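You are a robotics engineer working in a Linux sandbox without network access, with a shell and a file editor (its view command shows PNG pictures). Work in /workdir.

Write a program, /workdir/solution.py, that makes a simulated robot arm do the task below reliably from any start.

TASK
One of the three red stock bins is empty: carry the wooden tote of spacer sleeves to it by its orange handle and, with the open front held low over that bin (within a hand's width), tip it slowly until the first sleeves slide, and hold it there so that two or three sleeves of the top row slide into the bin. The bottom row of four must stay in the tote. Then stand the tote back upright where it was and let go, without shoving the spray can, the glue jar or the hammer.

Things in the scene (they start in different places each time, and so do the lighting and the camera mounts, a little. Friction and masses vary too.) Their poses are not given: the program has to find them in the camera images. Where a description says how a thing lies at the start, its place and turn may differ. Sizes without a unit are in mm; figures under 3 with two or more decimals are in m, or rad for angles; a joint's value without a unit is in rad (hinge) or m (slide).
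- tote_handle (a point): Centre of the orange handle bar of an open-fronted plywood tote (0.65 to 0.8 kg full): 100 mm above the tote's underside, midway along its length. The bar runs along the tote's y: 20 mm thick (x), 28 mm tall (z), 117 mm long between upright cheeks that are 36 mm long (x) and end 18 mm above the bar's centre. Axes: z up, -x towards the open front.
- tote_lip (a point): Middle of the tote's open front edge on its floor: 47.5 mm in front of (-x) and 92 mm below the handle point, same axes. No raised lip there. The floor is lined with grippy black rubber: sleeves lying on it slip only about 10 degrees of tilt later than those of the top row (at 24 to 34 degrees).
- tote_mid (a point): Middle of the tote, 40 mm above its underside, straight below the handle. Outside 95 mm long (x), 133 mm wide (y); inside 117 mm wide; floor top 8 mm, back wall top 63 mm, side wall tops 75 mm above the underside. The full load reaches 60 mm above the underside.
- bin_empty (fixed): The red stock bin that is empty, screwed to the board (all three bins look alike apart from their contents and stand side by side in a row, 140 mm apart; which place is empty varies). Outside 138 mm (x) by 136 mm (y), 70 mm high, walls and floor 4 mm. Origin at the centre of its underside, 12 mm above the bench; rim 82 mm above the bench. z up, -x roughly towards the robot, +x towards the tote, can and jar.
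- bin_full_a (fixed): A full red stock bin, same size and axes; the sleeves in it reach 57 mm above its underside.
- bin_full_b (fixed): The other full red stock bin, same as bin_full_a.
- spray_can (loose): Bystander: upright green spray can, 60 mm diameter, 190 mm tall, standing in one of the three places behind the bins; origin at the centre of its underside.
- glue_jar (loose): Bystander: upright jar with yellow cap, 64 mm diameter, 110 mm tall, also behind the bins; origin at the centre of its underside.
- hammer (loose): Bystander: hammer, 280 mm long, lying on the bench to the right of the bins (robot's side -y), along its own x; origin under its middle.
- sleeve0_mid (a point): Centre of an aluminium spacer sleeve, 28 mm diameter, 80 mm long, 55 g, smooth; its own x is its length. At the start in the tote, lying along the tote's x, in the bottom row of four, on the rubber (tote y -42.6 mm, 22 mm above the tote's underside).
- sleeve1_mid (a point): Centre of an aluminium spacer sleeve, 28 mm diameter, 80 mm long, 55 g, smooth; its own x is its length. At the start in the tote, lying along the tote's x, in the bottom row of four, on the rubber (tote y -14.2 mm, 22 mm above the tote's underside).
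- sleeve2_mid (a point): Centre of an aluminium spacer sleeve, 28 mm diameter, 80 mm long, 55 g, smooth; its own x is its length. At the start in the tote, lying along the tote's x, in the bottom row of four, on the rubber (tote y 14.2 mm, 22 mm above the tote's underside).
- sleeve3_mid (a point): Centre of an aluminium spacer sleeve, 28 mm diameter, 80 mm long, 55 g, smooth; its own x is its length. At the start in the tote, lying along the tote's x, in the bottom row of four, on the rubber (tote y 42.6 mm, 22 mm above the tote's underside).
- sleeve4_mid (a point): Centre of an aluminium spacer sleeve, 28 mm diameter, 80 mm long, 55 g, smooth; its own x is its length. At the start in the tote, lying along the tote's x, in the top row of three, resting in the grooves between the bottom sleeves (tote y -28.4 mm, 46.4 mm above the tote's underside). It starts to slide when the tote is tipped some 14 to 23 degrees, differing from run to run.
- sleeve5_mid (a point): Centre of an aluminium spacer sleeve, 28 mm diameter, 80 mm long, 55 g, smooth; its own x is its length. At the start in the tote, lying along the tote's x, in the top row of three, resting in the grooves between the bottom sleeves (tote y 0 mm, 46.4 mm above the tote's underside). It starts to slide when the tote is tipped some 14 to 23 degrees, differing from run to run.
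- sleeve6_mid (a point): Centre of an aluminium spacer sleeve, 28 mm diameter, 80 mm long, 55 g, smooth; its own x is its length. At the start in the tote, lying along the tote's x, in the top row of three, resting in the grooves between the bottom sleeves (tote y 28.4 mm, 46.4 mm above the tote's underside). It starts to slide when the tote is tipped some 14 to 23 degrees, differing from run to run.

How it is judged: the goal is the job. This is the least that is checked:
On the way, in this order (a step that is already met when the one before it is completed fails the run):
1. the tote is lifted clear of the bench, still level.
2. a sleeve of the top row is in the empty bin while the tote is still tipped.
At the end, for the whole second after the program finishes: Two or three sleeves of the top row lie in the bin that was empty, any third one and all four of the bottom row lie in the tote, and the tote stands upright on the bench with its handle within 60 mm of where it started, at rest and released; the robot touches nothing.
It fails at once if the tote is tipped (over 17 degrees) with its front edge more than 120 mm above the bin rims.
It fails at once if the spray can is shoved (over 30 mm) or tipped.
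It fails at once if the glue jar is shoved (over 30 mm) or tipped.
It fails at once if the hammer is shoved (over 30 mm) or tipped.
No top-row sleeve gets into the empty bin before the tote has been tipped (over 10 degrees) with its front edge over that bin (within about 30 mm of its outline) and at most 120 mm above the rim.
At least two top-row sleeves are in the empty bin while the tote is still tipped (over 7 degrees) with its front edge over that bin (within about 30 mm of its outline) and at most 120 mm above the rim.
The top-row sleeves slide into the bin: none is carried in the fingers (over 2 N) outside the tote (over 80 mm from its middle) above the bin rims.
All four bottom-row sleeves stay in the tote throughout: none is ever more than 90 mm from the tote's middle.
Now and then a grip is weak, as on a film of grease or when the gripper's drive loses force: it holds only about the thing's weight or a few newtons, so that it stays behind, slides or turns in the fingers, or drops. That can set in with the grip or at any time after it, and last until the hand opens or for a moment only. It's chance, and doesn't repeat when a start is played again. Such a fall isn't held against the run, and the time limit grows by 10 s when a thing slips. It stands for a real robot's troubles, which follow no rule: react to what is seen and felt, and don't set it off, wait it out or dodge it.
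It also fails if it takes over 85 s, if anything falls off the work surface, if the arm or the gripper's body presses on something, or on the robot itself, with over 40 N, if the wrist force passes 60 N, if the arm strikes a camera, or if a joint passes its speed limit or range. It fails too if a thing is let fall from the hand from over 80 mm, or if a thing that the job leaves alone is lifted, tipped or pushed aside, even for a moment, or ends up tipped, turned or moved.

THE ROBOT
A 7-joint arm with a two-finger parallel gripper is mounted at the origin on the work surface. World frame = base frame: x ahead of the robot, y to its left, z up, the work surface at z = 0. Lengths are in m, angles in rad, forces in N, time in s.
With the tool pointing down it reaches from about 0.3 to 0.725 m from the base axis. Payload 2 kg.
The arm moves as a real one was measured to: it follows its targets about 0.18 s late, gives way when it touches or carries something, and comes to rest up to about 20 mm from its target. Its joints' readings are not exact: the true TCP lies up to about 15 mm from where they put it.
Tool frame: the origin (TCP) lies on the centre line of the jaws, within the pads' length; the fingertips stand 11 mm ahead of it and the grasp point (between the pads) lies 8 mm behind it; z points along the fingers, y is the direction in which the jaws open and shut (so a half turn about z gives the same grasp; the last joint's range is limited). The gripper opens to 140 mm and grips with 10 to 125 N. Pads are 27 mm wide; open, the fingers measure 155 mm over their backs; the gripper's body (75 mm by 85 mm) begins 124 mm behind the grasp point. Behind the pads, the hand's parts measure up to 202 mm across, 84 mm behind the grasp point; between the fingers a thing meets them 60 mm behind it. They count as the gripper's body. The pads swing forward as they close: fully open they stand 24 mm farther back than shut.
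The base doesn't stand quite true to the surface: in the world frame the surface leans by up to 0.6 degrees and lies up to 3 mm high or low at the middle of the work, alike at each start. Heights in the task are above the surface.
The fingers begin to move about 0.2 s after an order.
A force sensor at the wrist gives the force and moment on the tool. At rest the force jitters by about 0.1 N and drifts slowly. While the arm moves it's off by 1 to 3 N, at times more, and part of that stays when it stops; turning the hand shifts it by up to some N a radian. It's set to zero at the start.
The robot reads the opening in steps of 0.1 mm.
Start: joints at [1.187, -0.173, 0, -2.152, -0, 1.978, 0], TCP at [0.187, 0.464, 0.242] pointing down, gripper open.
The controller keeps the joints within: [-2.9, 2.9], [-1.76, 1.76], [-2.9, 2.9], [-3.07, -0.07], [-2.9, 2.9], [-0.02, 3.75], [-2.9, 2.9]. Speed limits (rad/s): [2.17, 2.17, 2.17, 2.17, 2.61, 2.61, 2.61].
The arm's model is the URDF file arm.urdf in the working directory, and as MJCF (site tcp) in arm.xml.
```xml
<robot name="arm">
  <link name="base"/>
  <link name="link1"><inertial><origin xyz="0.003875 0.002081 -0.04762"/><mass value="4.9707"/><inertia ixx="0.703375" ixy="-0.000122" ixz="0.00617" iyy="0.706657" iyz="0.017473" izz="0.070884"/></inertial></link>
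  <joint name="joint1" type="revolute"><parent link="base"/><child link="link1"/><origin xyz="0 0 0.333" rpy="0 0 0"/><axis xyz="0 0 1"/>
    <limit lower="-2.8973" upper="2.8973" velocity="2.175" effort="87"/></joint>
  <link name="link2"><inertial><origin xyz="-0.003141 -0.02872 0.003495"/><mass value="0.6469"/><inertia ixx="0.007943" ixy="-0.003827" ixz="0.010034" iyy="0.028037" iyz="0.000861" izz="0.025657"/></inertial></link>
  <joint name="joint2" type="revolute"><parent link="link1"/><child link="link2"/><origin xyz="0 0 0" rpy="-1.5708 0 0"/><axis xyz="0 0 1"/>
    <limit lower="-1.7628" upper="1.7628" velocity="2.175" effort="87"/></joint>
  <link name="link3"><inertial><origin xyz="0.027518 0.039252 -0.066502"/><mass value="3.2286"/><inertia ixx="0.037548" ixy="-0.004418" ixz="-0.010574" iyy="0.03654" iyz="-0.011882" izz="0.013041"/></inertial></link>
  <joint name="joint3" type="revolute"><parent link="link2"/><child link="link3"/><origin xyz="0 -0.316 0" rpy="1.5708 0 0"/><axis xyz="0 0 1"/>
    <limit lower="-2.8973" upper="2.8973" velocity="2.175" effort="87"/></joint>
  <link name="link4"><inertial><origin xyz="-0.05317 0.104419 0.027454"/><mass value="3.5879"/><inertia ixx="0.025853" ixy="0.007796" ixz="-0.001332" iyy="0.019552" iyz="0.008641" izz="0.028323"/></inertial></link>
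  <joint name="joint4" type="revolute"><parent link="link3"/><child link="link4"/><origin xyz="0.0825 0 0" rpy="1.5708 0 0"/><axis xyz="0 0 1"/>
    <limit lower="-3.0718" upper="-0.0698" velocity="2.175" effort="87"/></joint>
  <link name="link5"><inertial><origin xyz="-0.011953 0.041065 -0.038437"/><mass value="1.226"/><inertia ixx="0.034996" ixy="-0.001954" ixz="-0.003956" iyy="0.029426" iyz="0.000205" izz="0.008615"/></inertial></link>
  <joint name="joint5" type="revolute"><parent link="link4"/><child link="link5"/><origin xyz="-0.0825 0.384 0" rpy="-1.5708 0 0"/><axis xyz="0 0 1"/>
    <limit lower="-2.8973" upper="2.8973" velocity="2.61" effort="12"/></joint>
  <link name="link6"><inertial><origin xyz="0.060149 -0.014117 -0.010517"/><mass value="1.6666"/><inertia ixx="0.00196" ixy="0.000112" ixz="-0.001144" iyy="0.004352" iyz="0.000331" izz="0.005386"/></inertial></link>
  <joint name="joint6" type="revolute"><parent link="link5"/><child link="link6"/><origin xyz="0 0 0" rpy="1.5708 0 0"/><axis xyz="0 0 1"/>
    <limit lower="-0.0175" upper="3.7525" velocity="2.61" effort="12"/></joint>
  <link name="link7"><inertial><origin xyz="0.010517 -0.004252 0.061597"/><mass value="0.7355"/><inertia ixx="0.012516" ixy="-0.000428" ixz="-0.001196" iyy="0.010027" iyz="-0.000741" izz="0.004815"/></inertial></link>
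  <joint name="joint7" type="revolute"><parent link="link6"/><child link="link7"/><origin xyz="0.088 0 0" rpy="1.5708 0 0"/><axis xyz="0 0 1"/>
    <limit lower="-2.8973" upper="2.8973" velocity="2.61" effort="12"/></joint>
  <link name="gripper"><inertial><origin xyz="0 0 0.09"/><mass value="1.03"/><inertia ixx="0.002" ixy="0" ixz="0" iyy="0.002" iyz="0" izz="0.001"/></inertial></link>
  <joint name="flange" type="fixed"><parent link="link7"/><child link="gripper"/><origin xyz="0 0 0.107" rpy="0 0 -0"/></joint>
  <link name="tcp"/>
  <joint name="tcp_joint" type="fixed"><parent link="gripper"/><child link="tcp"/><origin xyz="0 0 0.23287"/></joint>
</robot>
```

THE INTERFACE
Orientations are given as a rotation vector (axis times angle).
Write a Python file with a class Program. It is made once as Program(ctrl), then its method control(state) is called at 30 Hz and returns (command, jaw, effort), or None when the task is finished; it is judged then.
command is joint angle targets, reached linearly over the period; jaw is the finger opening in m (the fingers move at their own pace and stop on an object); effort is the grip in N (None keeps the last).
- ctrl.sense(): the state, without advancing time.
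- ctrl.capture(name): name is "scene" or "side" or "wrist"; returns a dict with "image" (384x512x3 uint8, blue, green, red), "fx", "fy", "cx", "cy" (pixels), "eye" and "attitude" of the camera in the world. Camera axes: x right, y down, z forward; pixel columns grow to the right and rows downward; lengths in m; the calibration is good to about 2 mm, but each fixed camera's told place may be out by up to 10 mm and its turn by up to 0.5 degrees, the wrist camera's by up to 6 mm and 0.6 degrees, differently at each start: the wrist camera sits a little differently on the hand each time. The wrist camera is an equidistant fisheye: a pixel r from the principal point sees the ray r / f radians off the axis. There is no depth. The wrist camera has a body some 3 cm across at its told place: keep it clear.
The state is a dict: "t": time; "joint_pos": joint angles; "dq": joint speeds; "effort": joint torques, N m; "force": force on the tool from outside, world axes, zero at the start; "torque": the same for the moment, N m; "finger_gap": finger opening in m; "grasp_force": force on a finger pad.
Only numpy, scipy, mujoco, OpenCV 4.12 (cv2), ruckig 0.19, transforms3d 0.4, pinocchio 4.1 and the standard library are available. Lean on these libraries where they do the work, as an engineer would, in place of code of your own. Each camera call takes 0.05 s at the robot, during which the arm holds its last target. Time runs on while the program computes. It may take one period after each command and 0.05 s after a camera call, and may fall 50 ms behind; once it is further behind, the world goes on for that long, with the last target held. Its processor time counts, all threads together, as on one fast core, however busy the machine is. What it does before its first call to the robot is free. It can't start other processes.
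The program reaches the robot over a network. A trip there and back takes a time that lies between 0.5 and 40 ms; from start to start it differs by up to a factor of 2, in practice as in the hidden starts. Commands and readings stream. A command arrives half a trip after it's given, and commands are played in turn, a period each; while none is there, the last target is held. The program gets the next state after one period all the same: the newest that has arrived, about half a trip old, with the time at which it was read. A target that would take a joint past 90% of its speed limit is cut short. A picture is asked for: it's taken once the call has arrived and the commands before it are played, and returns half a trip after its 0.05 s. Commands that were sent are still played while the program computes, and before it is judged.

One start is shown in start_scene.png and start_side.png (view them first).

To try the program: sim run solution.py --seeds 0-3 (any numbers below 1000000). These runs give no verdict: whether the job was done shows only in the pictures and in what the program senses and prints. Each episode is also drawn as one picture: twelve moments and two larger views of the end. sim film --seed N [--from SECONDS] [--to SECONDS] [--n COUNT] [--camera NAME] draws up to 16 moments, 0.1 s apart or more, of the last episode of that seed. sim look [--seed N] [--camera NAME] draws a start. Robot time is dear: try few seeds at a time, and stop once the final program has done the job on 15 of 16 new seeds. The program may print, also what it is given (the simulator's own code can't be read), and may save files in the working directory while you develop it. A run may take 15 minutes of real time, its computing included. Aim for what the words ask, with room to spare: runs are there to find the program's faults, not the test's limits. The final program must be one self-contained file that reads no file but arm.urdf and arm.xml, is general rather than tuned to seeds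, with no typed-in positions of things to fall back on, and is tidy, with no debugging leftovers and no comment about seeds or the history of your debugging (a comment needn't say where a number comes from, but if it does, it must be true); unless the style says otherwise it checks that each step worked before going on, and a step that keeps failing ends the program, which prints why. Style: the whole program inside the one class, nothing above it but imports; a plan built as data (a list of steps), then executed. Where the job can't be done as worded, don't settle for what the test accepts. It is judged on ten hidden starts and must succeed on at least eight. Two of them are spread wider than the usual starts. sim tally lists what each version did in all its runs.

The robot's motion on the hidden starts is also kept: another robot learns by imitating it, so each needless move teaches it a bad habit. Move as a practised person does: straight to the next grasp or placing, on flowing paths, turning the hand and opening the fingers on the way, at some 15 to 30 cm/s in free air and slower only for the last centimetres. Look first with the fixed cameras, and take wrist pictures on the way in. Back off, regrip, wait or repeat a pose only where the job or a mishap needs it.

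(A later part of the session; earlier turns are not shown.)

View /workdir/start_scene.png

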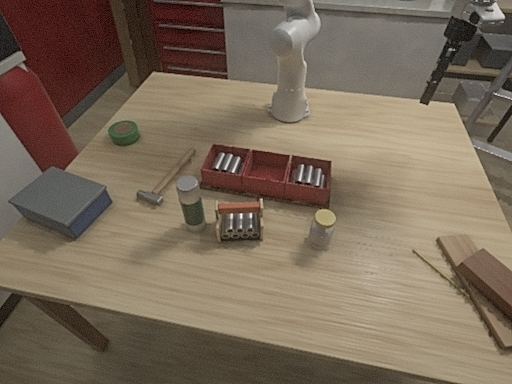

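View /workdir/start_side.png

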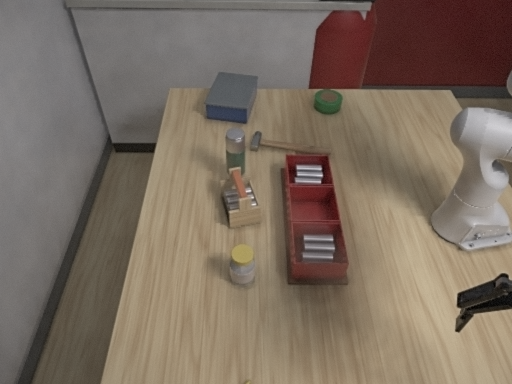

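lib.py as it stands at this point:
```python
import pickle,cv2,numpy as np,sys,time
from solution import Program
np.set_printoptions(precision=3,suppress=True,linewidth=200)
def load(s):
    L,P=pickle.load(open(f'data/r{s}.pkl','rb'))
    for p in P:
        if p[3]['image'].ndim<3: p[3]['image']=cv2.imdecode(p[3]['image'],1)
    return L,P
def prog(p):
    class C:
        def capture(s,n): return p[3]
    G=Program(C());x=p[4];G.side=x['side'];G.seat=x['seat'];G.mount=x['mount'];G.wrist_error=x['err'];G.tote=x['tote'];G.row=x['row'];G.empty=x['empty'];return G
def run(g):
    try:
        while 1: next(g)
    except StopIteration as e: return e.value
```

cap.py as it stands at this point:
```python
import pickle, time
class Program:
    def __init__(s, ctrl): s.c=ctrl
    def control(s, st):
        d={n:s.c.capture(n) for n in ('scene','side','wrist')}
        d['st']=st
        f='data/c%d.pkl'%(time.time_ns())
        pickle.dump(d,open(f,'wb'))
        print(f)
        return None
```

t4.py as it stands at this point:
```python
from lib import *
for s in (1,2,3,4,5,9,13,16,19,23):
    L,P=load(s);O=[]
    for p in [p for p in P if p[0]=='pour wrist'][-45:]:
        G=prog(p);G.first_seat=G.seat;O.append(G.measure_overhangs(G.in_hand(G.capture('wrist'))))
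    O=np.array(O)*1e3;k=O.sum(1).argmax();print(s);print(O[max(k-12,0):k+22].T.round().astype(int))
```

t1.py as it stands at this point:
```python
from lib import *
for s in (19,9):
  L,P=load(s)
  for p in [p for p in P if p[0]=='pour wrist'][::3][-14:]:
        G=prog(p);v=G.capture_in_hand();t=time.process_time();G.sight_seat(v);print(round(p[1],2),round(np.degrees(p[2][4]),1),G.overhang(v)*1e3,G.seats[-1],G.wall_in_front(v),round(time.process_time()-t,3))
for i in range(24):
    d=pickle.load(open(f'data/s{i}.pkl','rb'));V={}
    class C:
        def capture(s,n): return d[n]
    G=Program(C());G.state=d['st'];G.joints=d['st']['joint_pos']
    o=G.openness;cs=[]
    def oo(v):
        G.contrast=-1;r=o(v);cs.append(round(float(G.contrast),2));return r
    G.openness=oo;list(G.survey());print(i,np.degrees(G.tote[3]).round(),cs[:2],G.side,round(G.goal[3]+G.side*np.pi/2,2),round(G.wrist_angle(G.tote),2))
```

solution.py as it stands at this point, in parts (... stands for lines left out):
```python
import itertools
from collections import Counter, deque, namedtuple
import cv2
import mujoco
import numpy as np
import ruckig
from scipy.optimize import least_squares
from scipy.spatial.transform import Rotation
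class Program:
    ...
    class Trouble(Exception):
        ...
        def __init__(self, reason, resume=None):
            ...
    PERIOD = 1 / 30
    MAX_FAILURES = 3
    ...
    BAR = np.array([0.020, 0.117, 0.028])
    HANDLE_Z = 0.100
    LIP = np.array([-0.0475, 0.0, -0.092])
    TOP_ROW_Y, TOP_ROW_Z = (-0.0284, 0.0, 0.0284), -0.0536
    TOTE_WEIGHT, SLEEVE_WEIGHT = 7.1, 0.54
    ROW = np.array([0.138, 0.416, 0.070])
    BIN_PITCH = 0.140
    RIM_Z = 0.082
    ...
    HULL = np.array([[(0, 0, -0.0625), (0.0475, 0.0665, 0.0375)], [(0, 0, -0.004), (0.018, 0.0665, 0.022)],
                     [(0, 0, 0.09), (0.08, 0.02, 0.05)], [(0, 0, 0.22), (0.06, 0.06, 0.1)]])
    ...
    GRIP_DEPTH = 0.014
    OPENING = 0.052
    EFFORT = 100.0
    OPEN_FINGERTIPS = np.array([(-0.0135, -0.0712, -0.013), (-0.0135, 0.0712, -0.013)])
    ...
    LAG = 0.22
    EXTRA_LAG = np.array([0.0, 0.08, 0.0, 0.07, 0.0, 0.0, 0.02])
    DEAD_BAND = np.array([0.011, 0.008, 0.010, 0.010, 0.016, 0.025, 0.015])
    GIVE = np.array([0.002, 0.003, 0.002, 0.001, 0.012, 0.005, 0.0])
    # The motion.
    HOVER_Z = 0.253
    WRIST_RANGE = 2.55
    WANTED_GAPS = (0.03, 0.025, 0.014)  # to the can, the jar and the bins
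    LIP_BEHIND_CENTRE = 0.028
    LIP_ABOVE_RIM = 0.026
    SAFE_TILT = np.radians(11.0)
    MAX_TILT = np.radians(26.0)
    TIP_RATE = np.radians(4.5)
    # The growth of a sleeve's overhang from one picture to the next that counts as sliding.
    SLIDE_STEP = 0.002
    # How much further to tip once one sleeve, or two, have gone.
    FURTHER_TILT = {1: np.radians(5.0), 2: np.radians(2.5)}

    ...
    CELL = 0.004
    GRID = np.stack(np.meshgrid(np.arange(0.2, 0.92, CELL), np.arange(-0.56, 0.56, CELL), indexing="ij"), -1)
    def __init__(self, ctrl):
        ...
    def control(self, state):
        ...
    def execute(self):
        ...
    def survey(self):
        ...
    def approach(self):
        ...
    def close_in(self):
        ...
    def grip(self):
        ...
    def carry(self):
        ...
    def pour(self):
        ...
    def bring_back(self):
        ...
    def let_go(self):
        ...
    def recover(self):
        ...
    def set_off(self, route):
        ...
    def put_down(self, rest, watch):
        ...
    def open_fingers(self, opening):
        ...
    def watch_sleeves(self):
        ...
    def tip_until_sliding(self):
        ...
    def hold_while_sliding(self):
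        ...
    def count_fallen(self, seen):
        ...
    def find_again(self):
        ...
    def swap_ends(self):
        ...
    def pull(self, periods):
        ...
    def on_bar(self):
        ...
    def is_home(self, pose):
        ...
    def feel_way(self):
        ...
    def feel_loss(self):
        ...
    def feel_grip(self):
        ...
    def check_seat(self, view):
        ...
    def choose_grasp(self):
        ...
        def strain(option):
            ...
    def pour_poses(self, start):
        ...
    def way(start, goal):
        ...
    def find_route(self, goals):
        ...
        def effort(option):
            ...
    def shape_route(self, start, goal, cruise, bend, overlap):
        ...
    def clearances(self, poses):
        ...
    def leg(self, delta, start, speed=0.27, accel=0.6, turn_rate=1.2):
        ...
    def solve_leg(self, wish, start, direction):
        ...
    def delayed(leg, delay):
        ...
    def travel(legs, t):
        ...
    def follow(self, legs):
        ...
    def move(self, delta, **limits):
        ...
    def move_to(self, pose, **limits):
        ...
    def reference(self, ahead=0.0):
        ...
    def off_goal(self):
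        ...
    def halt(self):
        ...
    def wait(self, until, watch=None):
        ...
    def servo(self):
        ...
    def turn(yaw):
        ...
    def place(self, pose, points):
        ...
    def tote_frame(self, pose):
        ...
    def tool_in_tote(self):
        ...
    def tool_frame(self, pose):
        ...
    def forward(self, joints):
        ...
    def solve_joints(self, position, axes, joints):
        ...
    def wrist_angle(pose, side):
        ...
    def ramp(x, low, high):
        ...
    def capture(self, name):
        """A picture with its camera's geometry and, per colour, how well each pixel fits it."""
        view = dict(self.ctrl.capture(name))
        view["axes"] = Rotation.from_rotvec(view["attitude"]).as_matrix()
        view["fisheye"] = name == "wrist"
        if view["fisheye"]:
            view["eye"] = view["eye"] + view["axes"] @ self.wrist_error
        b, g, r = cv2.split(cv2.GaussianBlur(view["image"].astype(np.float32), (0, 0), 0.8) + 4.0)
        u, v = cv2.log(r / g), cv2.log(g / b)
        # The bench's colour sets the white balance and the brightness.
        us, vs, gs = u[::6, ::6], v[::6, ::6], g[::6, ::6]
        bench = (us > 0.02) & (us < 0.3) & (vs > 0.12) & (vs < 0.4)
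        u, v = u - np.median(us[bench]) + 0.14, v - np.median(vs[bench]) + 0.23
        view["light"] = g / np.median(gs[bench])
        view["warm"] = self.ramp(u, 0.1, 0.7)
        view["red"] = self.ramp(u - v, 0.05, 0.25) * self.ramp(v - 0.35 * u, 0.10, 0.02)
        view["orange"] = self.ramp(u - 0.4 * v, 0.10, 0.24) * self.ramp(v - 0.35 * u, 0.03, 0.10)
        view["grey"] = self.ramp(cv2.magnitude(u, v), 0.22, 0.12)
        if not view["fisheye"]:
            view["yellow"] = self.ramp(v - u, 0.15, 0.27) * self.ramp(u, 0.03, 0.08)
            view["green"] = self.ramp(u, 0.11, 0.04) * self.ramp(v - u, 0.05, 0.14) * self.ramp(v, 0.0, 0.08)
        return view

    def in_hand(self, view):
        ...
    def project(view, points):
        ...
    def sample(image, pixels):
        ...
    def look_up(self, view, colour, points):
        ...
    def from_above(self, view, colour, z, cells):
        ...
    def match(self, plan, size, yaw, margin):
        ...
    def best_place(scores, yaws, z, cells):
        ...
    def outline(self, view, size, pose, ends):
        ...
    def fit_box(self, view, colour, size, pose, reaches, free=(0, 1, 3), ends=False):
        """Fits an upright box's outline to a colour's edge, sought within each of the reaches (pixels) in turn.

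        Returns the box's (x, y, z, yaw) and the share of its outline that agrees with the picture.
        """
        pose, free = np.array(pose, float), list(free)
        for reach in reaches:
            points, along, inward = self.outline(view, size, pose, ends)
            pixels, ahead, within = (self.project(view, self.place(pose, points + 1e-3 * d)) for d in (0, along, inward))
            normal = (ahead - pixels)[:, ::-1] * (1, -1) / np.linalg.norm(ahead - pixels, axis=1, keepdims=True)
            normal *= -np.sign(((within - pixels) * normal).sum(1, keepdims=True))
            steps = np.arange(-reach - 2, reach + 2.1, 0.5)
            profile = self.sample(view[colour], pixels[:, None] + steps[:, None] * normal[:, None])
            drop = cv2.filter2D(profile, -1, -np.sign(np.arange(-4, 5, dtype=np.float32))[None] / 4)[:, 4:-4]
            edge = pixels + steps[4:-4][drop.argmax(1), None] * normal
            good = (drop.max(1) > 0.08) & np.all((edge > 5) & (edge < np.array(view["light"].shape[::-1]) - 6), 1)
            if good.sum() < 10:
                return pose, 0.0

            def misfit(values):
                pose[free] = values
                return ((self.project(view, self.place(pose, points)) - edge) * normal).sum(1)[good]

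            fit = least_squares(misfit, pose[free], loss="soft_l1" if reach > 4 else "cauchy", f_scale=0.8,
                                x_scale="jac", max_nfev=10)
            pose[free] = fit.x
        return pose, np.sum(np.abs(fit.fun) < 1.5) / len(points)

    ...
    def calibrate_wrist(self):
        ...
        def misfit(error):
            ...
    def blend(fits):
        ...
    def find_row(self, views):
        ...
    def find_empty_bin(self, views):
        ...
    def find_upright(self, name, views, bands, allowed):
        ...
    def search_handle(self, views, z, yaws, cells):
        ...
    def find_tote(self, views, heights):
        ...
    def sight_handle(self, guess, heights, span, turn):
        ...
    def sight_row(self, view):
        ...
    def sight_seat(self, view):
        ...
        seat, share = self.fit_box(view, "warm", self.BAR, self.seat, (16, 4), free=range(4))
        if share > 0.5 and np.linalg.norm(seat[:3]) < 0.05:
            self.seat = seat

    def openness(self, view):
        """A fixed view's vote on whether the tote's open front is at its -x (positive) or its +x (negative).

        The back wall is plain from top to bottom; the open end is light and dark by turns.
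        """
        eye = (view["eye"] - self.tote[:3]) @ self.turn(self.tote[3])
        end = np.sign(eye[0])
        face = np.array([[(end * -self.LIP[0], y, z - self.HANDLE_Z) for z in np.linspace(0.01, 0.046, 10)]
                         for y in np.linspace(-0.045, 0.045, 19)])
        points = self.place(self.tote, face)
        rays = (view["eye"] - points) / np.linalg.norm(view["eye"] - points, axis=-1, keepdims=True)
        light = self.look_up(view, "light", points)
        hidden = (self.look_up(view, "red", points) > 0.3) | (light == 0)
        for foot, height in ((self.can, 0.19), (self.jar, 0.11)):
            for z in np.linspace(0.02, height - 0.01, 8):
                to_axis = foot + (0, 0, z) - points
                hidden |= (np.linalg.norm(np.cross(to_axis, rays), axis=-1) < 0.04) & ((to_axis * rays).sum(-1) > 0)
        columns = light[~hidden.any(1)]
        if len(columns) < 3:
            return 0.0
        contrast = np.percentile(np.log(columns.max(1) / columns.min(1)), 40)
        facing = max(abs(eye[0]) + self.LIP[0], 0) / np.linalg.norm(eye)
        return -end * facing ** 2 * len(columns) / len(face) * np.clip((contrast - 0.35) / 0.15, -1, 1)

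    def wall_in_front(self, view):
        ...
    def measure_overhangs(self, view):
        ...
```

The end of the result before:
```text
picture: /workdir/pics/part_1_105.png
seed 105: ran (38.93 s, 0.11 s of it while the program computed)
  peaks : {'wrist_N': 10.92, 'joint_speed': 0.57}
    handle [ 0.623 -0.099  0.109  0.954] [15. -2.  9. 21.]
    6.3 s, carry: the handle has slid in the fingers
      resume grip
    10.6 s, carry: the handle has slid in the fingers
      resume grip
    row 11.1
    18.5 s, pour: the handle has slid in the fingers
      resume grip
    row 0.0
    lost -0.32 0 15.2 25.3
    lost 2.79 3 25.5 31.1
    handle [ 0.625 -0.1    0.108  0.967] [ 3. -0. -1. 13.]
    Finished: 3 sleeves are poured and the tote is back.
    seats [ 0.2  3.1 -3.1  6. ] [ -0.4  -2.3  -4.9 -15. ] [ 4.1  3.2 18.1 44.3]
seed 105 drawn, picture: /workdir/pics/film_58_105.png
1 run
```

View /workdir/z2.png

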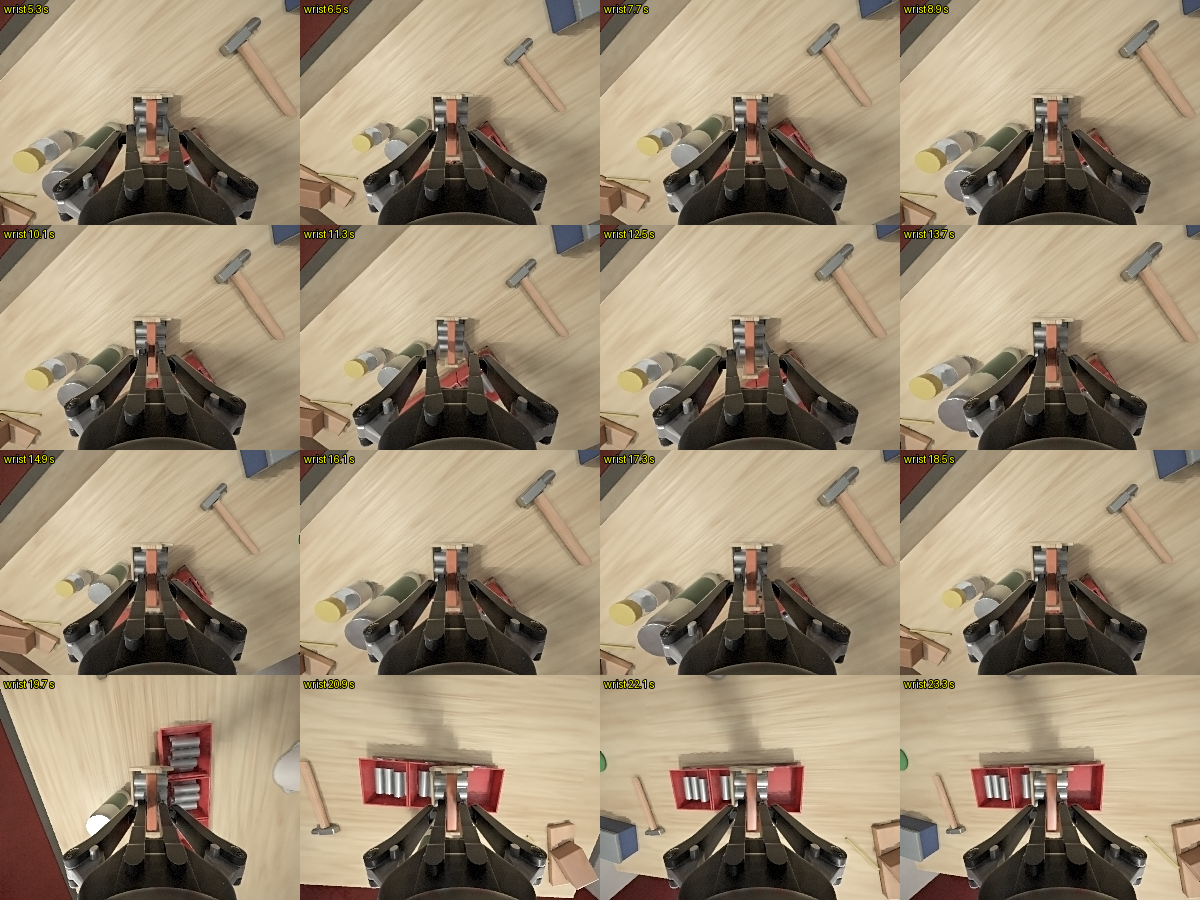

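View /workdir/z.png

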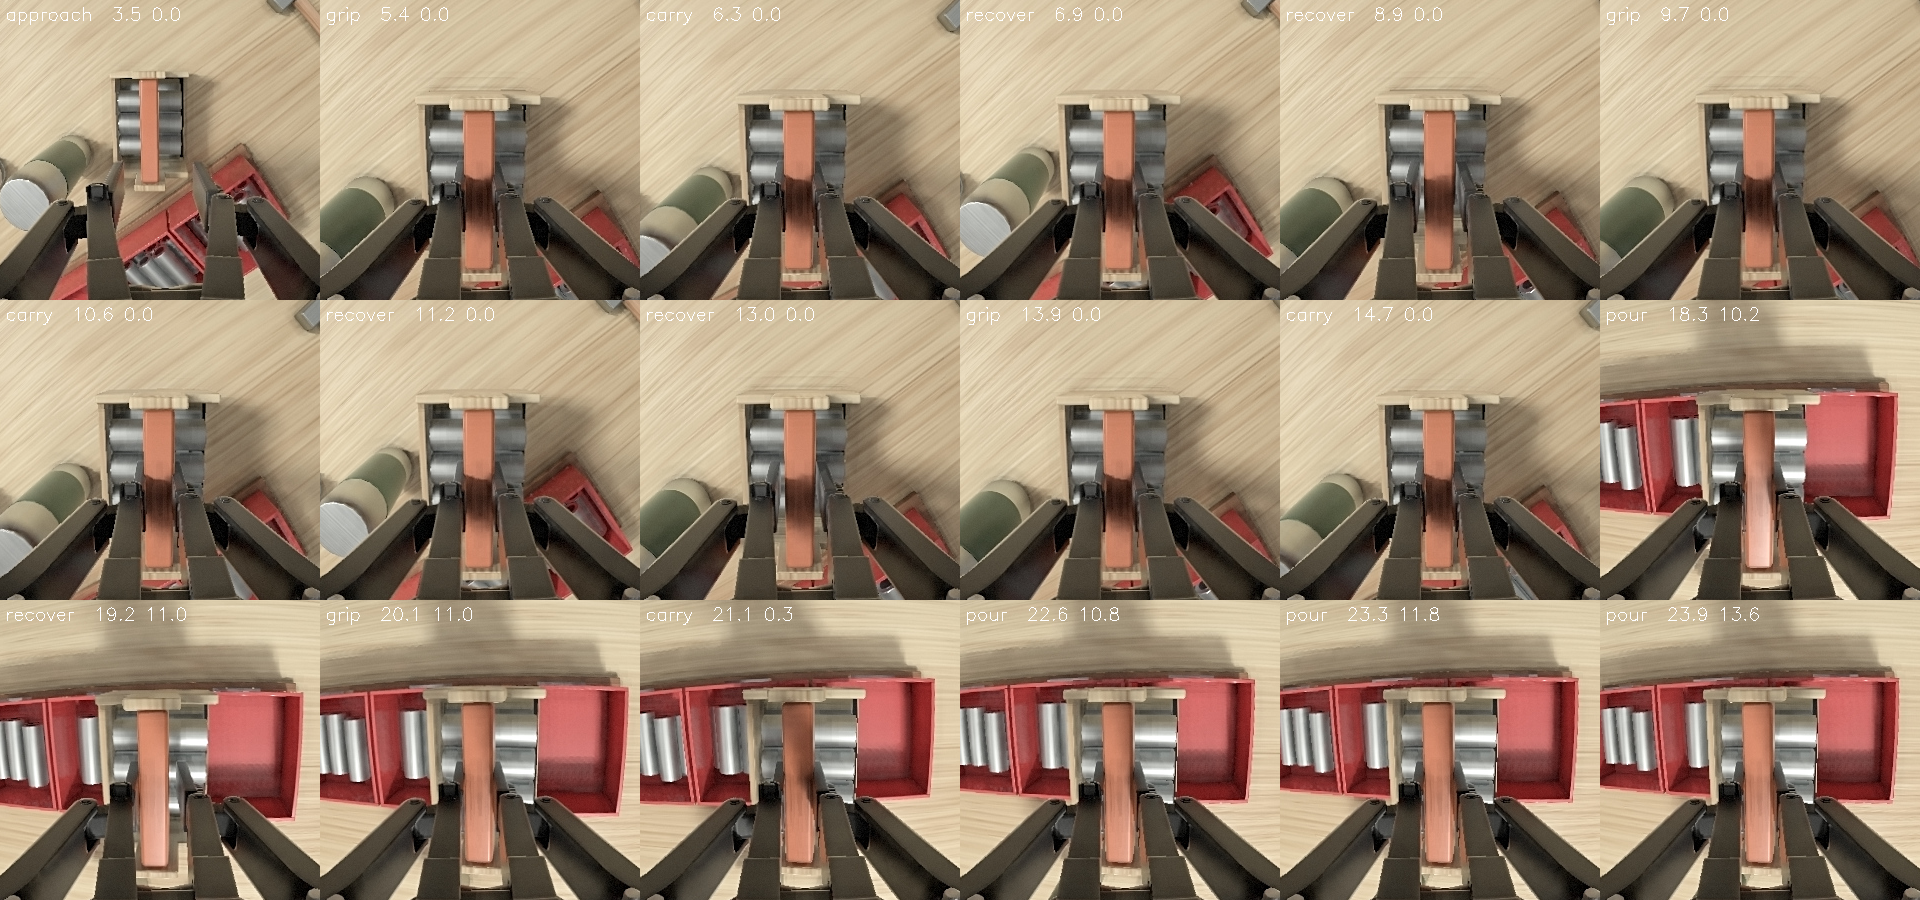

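```bash
cd /workdir; python - <<'E'
s=open('solution.py').read()
def rep(a,b):
    global s
    assert s.count(a)==1,a;s=s.replace(a,b)
rep('''            drop = cv2.filter2D(profile''','''            if colour == "warm":
                # The bins are warm too, so only the first warm stretch on the way out counts.
                begun = np.maximum.accumulate(profile, axis=1) > 0.2
                profile = np.minimum.accumulate(np.where(begun, cv2.dilate(profile, np.ones((1, 9)), anchor=(0, 0)), 1), axis=1)
            drop = cv2.filter2D(profile''') if 0 else None
rep('''            drop = cv2.filter2D(profile''','''            if colour == "warm":
                # The bins are warm too, so only the first warm stretch on the way out counts.
                ended = (np.maximum.accumulate(profile, axis=1) > 0.25) & (profile < 0.15)
                profile = np.where(np.maximum.accumulate(ended, axis=1), np.minimum(profile, 0.1), profile)
            drop = cv2.filter2D(profile''')
rep('MAX_TILT = np.radians(26.0)','MAX_TILT = np.radians(28.0)')
open('solution.py','w').write(s)
E
cat > t6.py <<'E'
from lib import *
for s in (105,0,1,2,3,4,5,9,13,16,17,19,20,23):
    L,P=load(s);S=[];H=[]
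    for p in P:
        if p[0] in('grip wrist','carry wrist','pour wrist','bring back wrist'):
            G=prog(p);G.seat=np.zeros(4);v=G.in_hand(G.capture('wrist'));f,q=G.fit_box(v,'warm',G.BAR,G.seat,(16,4),free=range(4));S.append(np.r_[f[1:3]*1e3,q,p[1]])
        if p[0]=='approach wrist':
            G=prog(p);H.append(run(G.sight_handle(G.tote,[G.tote[2]+.01],.05,15)))
    S=np.array(S);print(s,S[0,:3].round(1),S[:,:3].min(0).round(1),S[:,:3].max(0).round(1),*H)
    if s==105: print(S[:12].round(1).T)
d=pickle.load(open('data/s102.pkl','rb'))
class C:
    def capture(s,n): return d[n]
G=Program(C());G.state=d['st'];G.joints=d['st']['joint_pos'];o=G.openness;r=[]
def oo(v):
    e=(v['eye']-G.tote[:3])@G.turn(G.tote[3]);sg=np.sign(e[0]);print(G.tote,sg,o(v))
    pts=np.array([[(sg*.0475,y,z-.1) for y in np.linspace(-.09,.09,360)] for z in np.linspace(.13,-.02,300)])
    im=cv2.remap(v['image'],G.project(v,G.place(G.tote,pts)).astype(np.float32),None,1);cv2.rectangle(im,(90,168),(270,240),(255,0,0));r.append(im)
    x,y=G.project(v,G.tote[:3]).astype(int);r.append(cv2.resize(v['image'][y-35:y+40,x-40:x+35],(300,300),interpolation=2));return o(v)
G.openness=oo;list(G.survey());cv2.imwrite('z.png',np.hstack(r))
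E
python t6.py
```

View /workdir/z.png

```text
105 [ 3.  -2.5  0.7] [-2.3 -4.9  0.7] [ 3.1 -2.3  0.9] [ 0.623 -0.099  0.11   0.955]
[[ 3.   3.   2.1  2.1  2.9  2.8  3.1  3.  -2.  -2.2 -2.3 -2.3]
 [-2.5 -2.8 -3.  -4.3 -4.9 -4.5 -3.  -2.9 -2.9 -2.6 -2.5 -2.5]
 [ 0.7  0.8  0.7  0.8  0.8  0.7  0.8  0.8  0.9  0.8  0.8  0.8]
 [ 5.4  6.3  9.7 10.6 13.9 14.7 18.3 18.5 20.1 21.1 22.4 22.6]]
0 [-1.  -4.4  0.8] [-1.1 -4.9  0.6] [-0.4  7.7  0.8] [ 0.644  0.094  0.113 -0.197]
1 [ 3.  -3.5  0.8] [ 2.5 -7.3  0.8] [ 3.  -3.3  0.9] [0.625 0.051 0.113 0.675]
2 [ 4.6 -6.6  0.8] [ 4.3 -6.6  0.8] [ 5.  -3.3  0.9] [ 0.611 -0.263  0.112  0.688]
3 [-6.2 -8.   0.8] [-6.2 -8.1  0.7] [-6.  -7.3  0.9] [ 0.621 -0.006  0.115 -1.89 ]
4 [ 2.8 -2.1  0.8] [ 2.8 -2.1  0.7] [5.9 6.  0.9] [0.663 0.137 0.114 1.606]
5 [ 2.7 -4.6  0.7] [  1.2 -40.3   0.6] [ 6.1 -1.2  0.8] [0.624 0.046 0.113 1.363]
9 [ 1.7 -4.4  0.7] [ 1.7 -5.8  0.6] [ 1.8 -4.1  0.8] [ 0.573 -0.259  0.11   1.805]
13 [ 0.1 -3.6  0.8] [-3.4 -4.5  0.7] [ 0.1 -2.9  0.8] [0.581 0.274 0.114 3.053] [0.544 0.243 0.113 3.073]
16 [ 4.  -8.3  0.8] [ 3.9 -8.6  0.7] [ 4.1 -8.   0.9] [ 0.619 -0.003  0.115  0.435]
17 [-2.5 -4.8  0.8] [-2.5 -6.6  0.7] [ 2.6 -4.8  0.8] [ 0.639  0.113  0.115 -1.363]
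19 [-1.6 -0.8  0.9] [-1.6 -1.2  0.8] [-1.4  0.7  0.9]
20 [-2.4 -4.   0.8] [-2.4 -4.   0.7] [0.2 9.9 0.9] [0.581 0.27  0.115 4.164]
23 [ 1.4 -4.8  0.6] [-1.5 -4.9  0.6] [1.7 0.5 0.8] [0.683 0.088 0.11  0.056] [0.513 0.053 0.19  0.01 ]
[ 0.636 -0.135  0.1    2.145] -1.0 -0.011720619362001458
[ 0.636 -0.135  0.1    2.145] 1.0 0.07987777922203469
```

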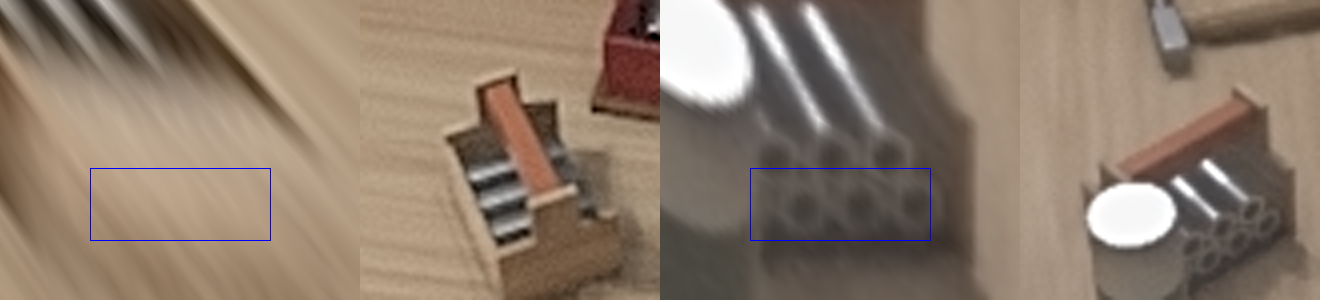

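```bash
cd /workdir; sim run cap.py --seeds 24-47 > log; python - <<'E'
import re,os
for s,f in re.findall(r'seed (\d+):.*?(data/\S+)',open('log').read(),re.S): os.rename(f,f'data/s{s}.pkl')
s=open('solution.py').read()
def rep(a,b):
    global s
    assert s.count(a)==1,a;s=s.replace(a,b)
rep('''        if not view["fisheye"]:
''','''        if not view["fisheye"]:
            view["tint"] = v
''')
rep('''        columns = light[~hidden.any(1)]
        if len(columns) < 3:
            return 0.0
        contrast = np.percentile(np.log(columns.max(1) / columns.min(1)), 40)
''','''        seen = ~hidden.any(1)
        if seen.sum() < 3:
            return 0.0
        contrast = np.percentile(np.log(light[seen].max(1) / light[seen].min(1)), 40)
        tint = np.median(self.look_up(view, "tint", points)[seen])
        vote = np.clip((contrast - 0.3) / 0.15 + (0.24 - tint) / 0.06, -1, 1)
''')
rep('len(columns) / len(face) * np.clip((contrast - 0.35) / 0.15, -1, 1)','seen.mean() * vote')
rep('The back wall is plain from top to bottom; the open end is light and dark by turns.','The back wall is plain yellowish wood; the open end is greyer, and light and dark by turns.')
open('solution.py','w').write(s)
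E
cat > t7.py <<'E'
from lib import *
src=open('solution.py').read().replace("        vote = np.clip(","        self.dbg=(contrast,tint)\n        vote = np.clip(");exec(src)
ims=[]
for i in list(range(48))+[102]:
    d=pickle.load(open(f'data/s{i}.pkl','rb'))
    class C:
        def capture(s,n): return d[n]
    G=Program(C());G.state=d['st'];G.joints=d['st']['joint_pos'];o=G.openness;r=[];V=[]
    def oo(v):
        G.dbg=(0,0);x=o(v);r.append((x,*G.dbg));V.append(v);return x
    G.openness=oo;list(G.survey());print(i,round(abs(sum(x[0] for x in r)),2),[np.array(x) for x in r if abs(x[0])>.02],'can',np.linalg.norm((G.can-G.tote[:3])[:2]).round(3))
    if i>=24 or i==8:
      for v in V:
        im=cv2.resize(v['image'],None,fx=2,fy=2);pr=lambda p:tuple((G.project(v,p)*2).astype(int));c=pr(G.tote[:3])
        cv2.arrowedLine(im,pr(G.place(G.tote,np.array([-.055,0,-.1]))),pr(G.place(G.tote,np.array([-.1,0,-.1]))),(255,0,0),2)
        for p in(G.can+(0,0,.19),G.jar+(0,0,.11),G.place(G.row,np.array([0,.14*G.empty,.03]))): cv2.circle(im,pr(p),3,(0,255,0),-1)
        im=cv2.resize(im[240:660,250:820],(285,210));cv2.putText(im,str(i),(3,15),0,.5,(255,255,255));ims.append(im)
ims+=[ims[0]*0]*(-len(ims)%6);cv2.imwrite('z.png',np.vstack([np.hstack(ims[k:k+6]) for k in range(0,len(ims),6)]))
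E
python t7.py | sed 's/array//g'
```

View /workdir/z.png

```text
0 0.3 [([-0.299,  0.078,  0.305])] can 0.14
1 0.34 [([0.206, 0.173, 0.351]), ([0.133, 0.159, 0.347])] can 0.139
2 0.46 [([0.406, 0.118, 0.272]), ([0.053, 0.14 , 0.275])] can 0.238
3 0.39 [([-0.051,  0.834,  0.274]), ([-0.334,  0.918,  0.183])] can 0.156
4 0.27 [([0.274, 0.149, 0.309])] can 0.322
5 0.35 [([0.346, 0.104, 0.276])] can 0.2
6 0.26 [([0.265, 0.194, 0.314])] can 0.152
7 0.28 [([0.24 , 0.841, 0.231]), ([0.041, 0.098, 0.249])] can 0.179
8 0.45 [([-0.446,  0.556,  0.21 ])] can 0.296
9 0.39 [([0.028, 0.201, 0.264]), ([0.366, 0.042, 0.277])] can 0.289
10 0.3 [([0.299, 0.093, 0.308])] can 0.198
11 0.29 [([0.218, 0.17 , 0.339]), ([0.071, 0.068, 0.291])] can 0.17
12 0.25 [([0.113, 1.046, 0.246]), ([0.14 , 0.084, 0.324])] can 0.246
13 0.39 [([-0.387,  1.316,  0.204])] can 0.302
14 0.32 [([0.323, 0.176, 0.322])] can 0.293
15 0.18 [([0.184, 0.19 , 0.321])] can 0.315
16 0.4 [([0.314, 0.131, 0.35 ]), ([0.084, 0.234, 0.324])] can 0.163
17 0.31 [([0.299, 0.164, 0.275])] can 0.274
18 0.39 [([0.344, 0.17 , 0.313]), ([0.043, 0.101, 0.288])] can 0.327
19 0.42 [([0.413, 1.187, 0.185])] can 0.429
20 0.17 [([-0.151,  1.075,  0.223])] can 0.266
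21 0.28 [([-0.131,  0.133,  0.288]), ([-0.153,  1.013,  0.232])] can 0.228
22 0.21 [([-0.186,  0.112,  0.275])] can 0.179
23 0.29 [([0.287, 0.138, 0.28 ])] can 0.241
24 0.25 [([-0.243,  0.819,  0.154])] can 0.285
25 0.36 [([-0.367,  0.948,  0.197])] can 0.265
26 0.17 [([0.147, 0.15 , 0.403])] can 0.278
27 0.25 [([0.247, 0.118, 0.319])] can 0.228
28 0.31 [([0.315, 0.79 , 0.226])] can 0.148
29 0.28 [([0.279, 1.075, 0.207])] can 0.147
30 0.21 [([-0.156,  0.145,  0.285]), ([-0.054,  0.882,  0.294])] can 0.362
31 0.09 [([0.034, 0.508, 0.283]), ([0.055, 0.028, 0.29 ])] can 0.159
32 0.23 [([-0.026,  0.135,  0.279]), ([-0.204,  0.583,  0.178])] can 0.3
33 0.18 [([0.07 , 0.073, 0.294]), ([0.109, 0.074, 0.312])] can 0.253
34 0.51 [([-0.14 ,  0.549,  0.245]), ([-0.375,  0.558,  0.185])] can 0.195
35 0.3 [([0.045, 1.017, 0.24 ]), ([0.256, 0.065, 0.278])] can 0.15
36 0.43 [([0.028, 0.084, 0.324]), ([0.406, 0.086, 0.312])] can 0.251
37 0.32 [([0.219, 0.471, 0.247]), ([0.098, 0.076, 0.251])] can 0.142
38 0.31 [([-0.276,  0.166,  0.262]), ([-0.039,  0.561,  0.273])] can 0.137
39 0.39 [([-0.396,  0.732,  0.207])] can 0.289
40 0.25 [([-0.149,  1.065,  0.223]), ([-0.099,  0.736,  0.193])] can 0.27
41 0.31 [([0.301, 0.077, 0.298])] can 0.36
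42 0.25 [([0.253, 0.141, 0.256])] can 0.181
43 0.19 [([-0.151,  0.106,  0.296]), ([-0.04 ,  0.792,  0.203])] can 0.226
44 0.32 [([0.031, 1.025, 0.273]), ([0.287, 0.174, 0.279])] can 0.169
45 0.32 [([-0.315,  0.25 ,  0.341])] can 0.152
46 0.28 [([-0.121,  0.856,  0.265]), ([-0.162,  0.726,  0.199])] can 0.284
47 0.32 [([0.316, 0.122, 0.294])] can 0.258
102 0.27 [([-0.264,  0.305,  0.14 ])] can 0.16
```

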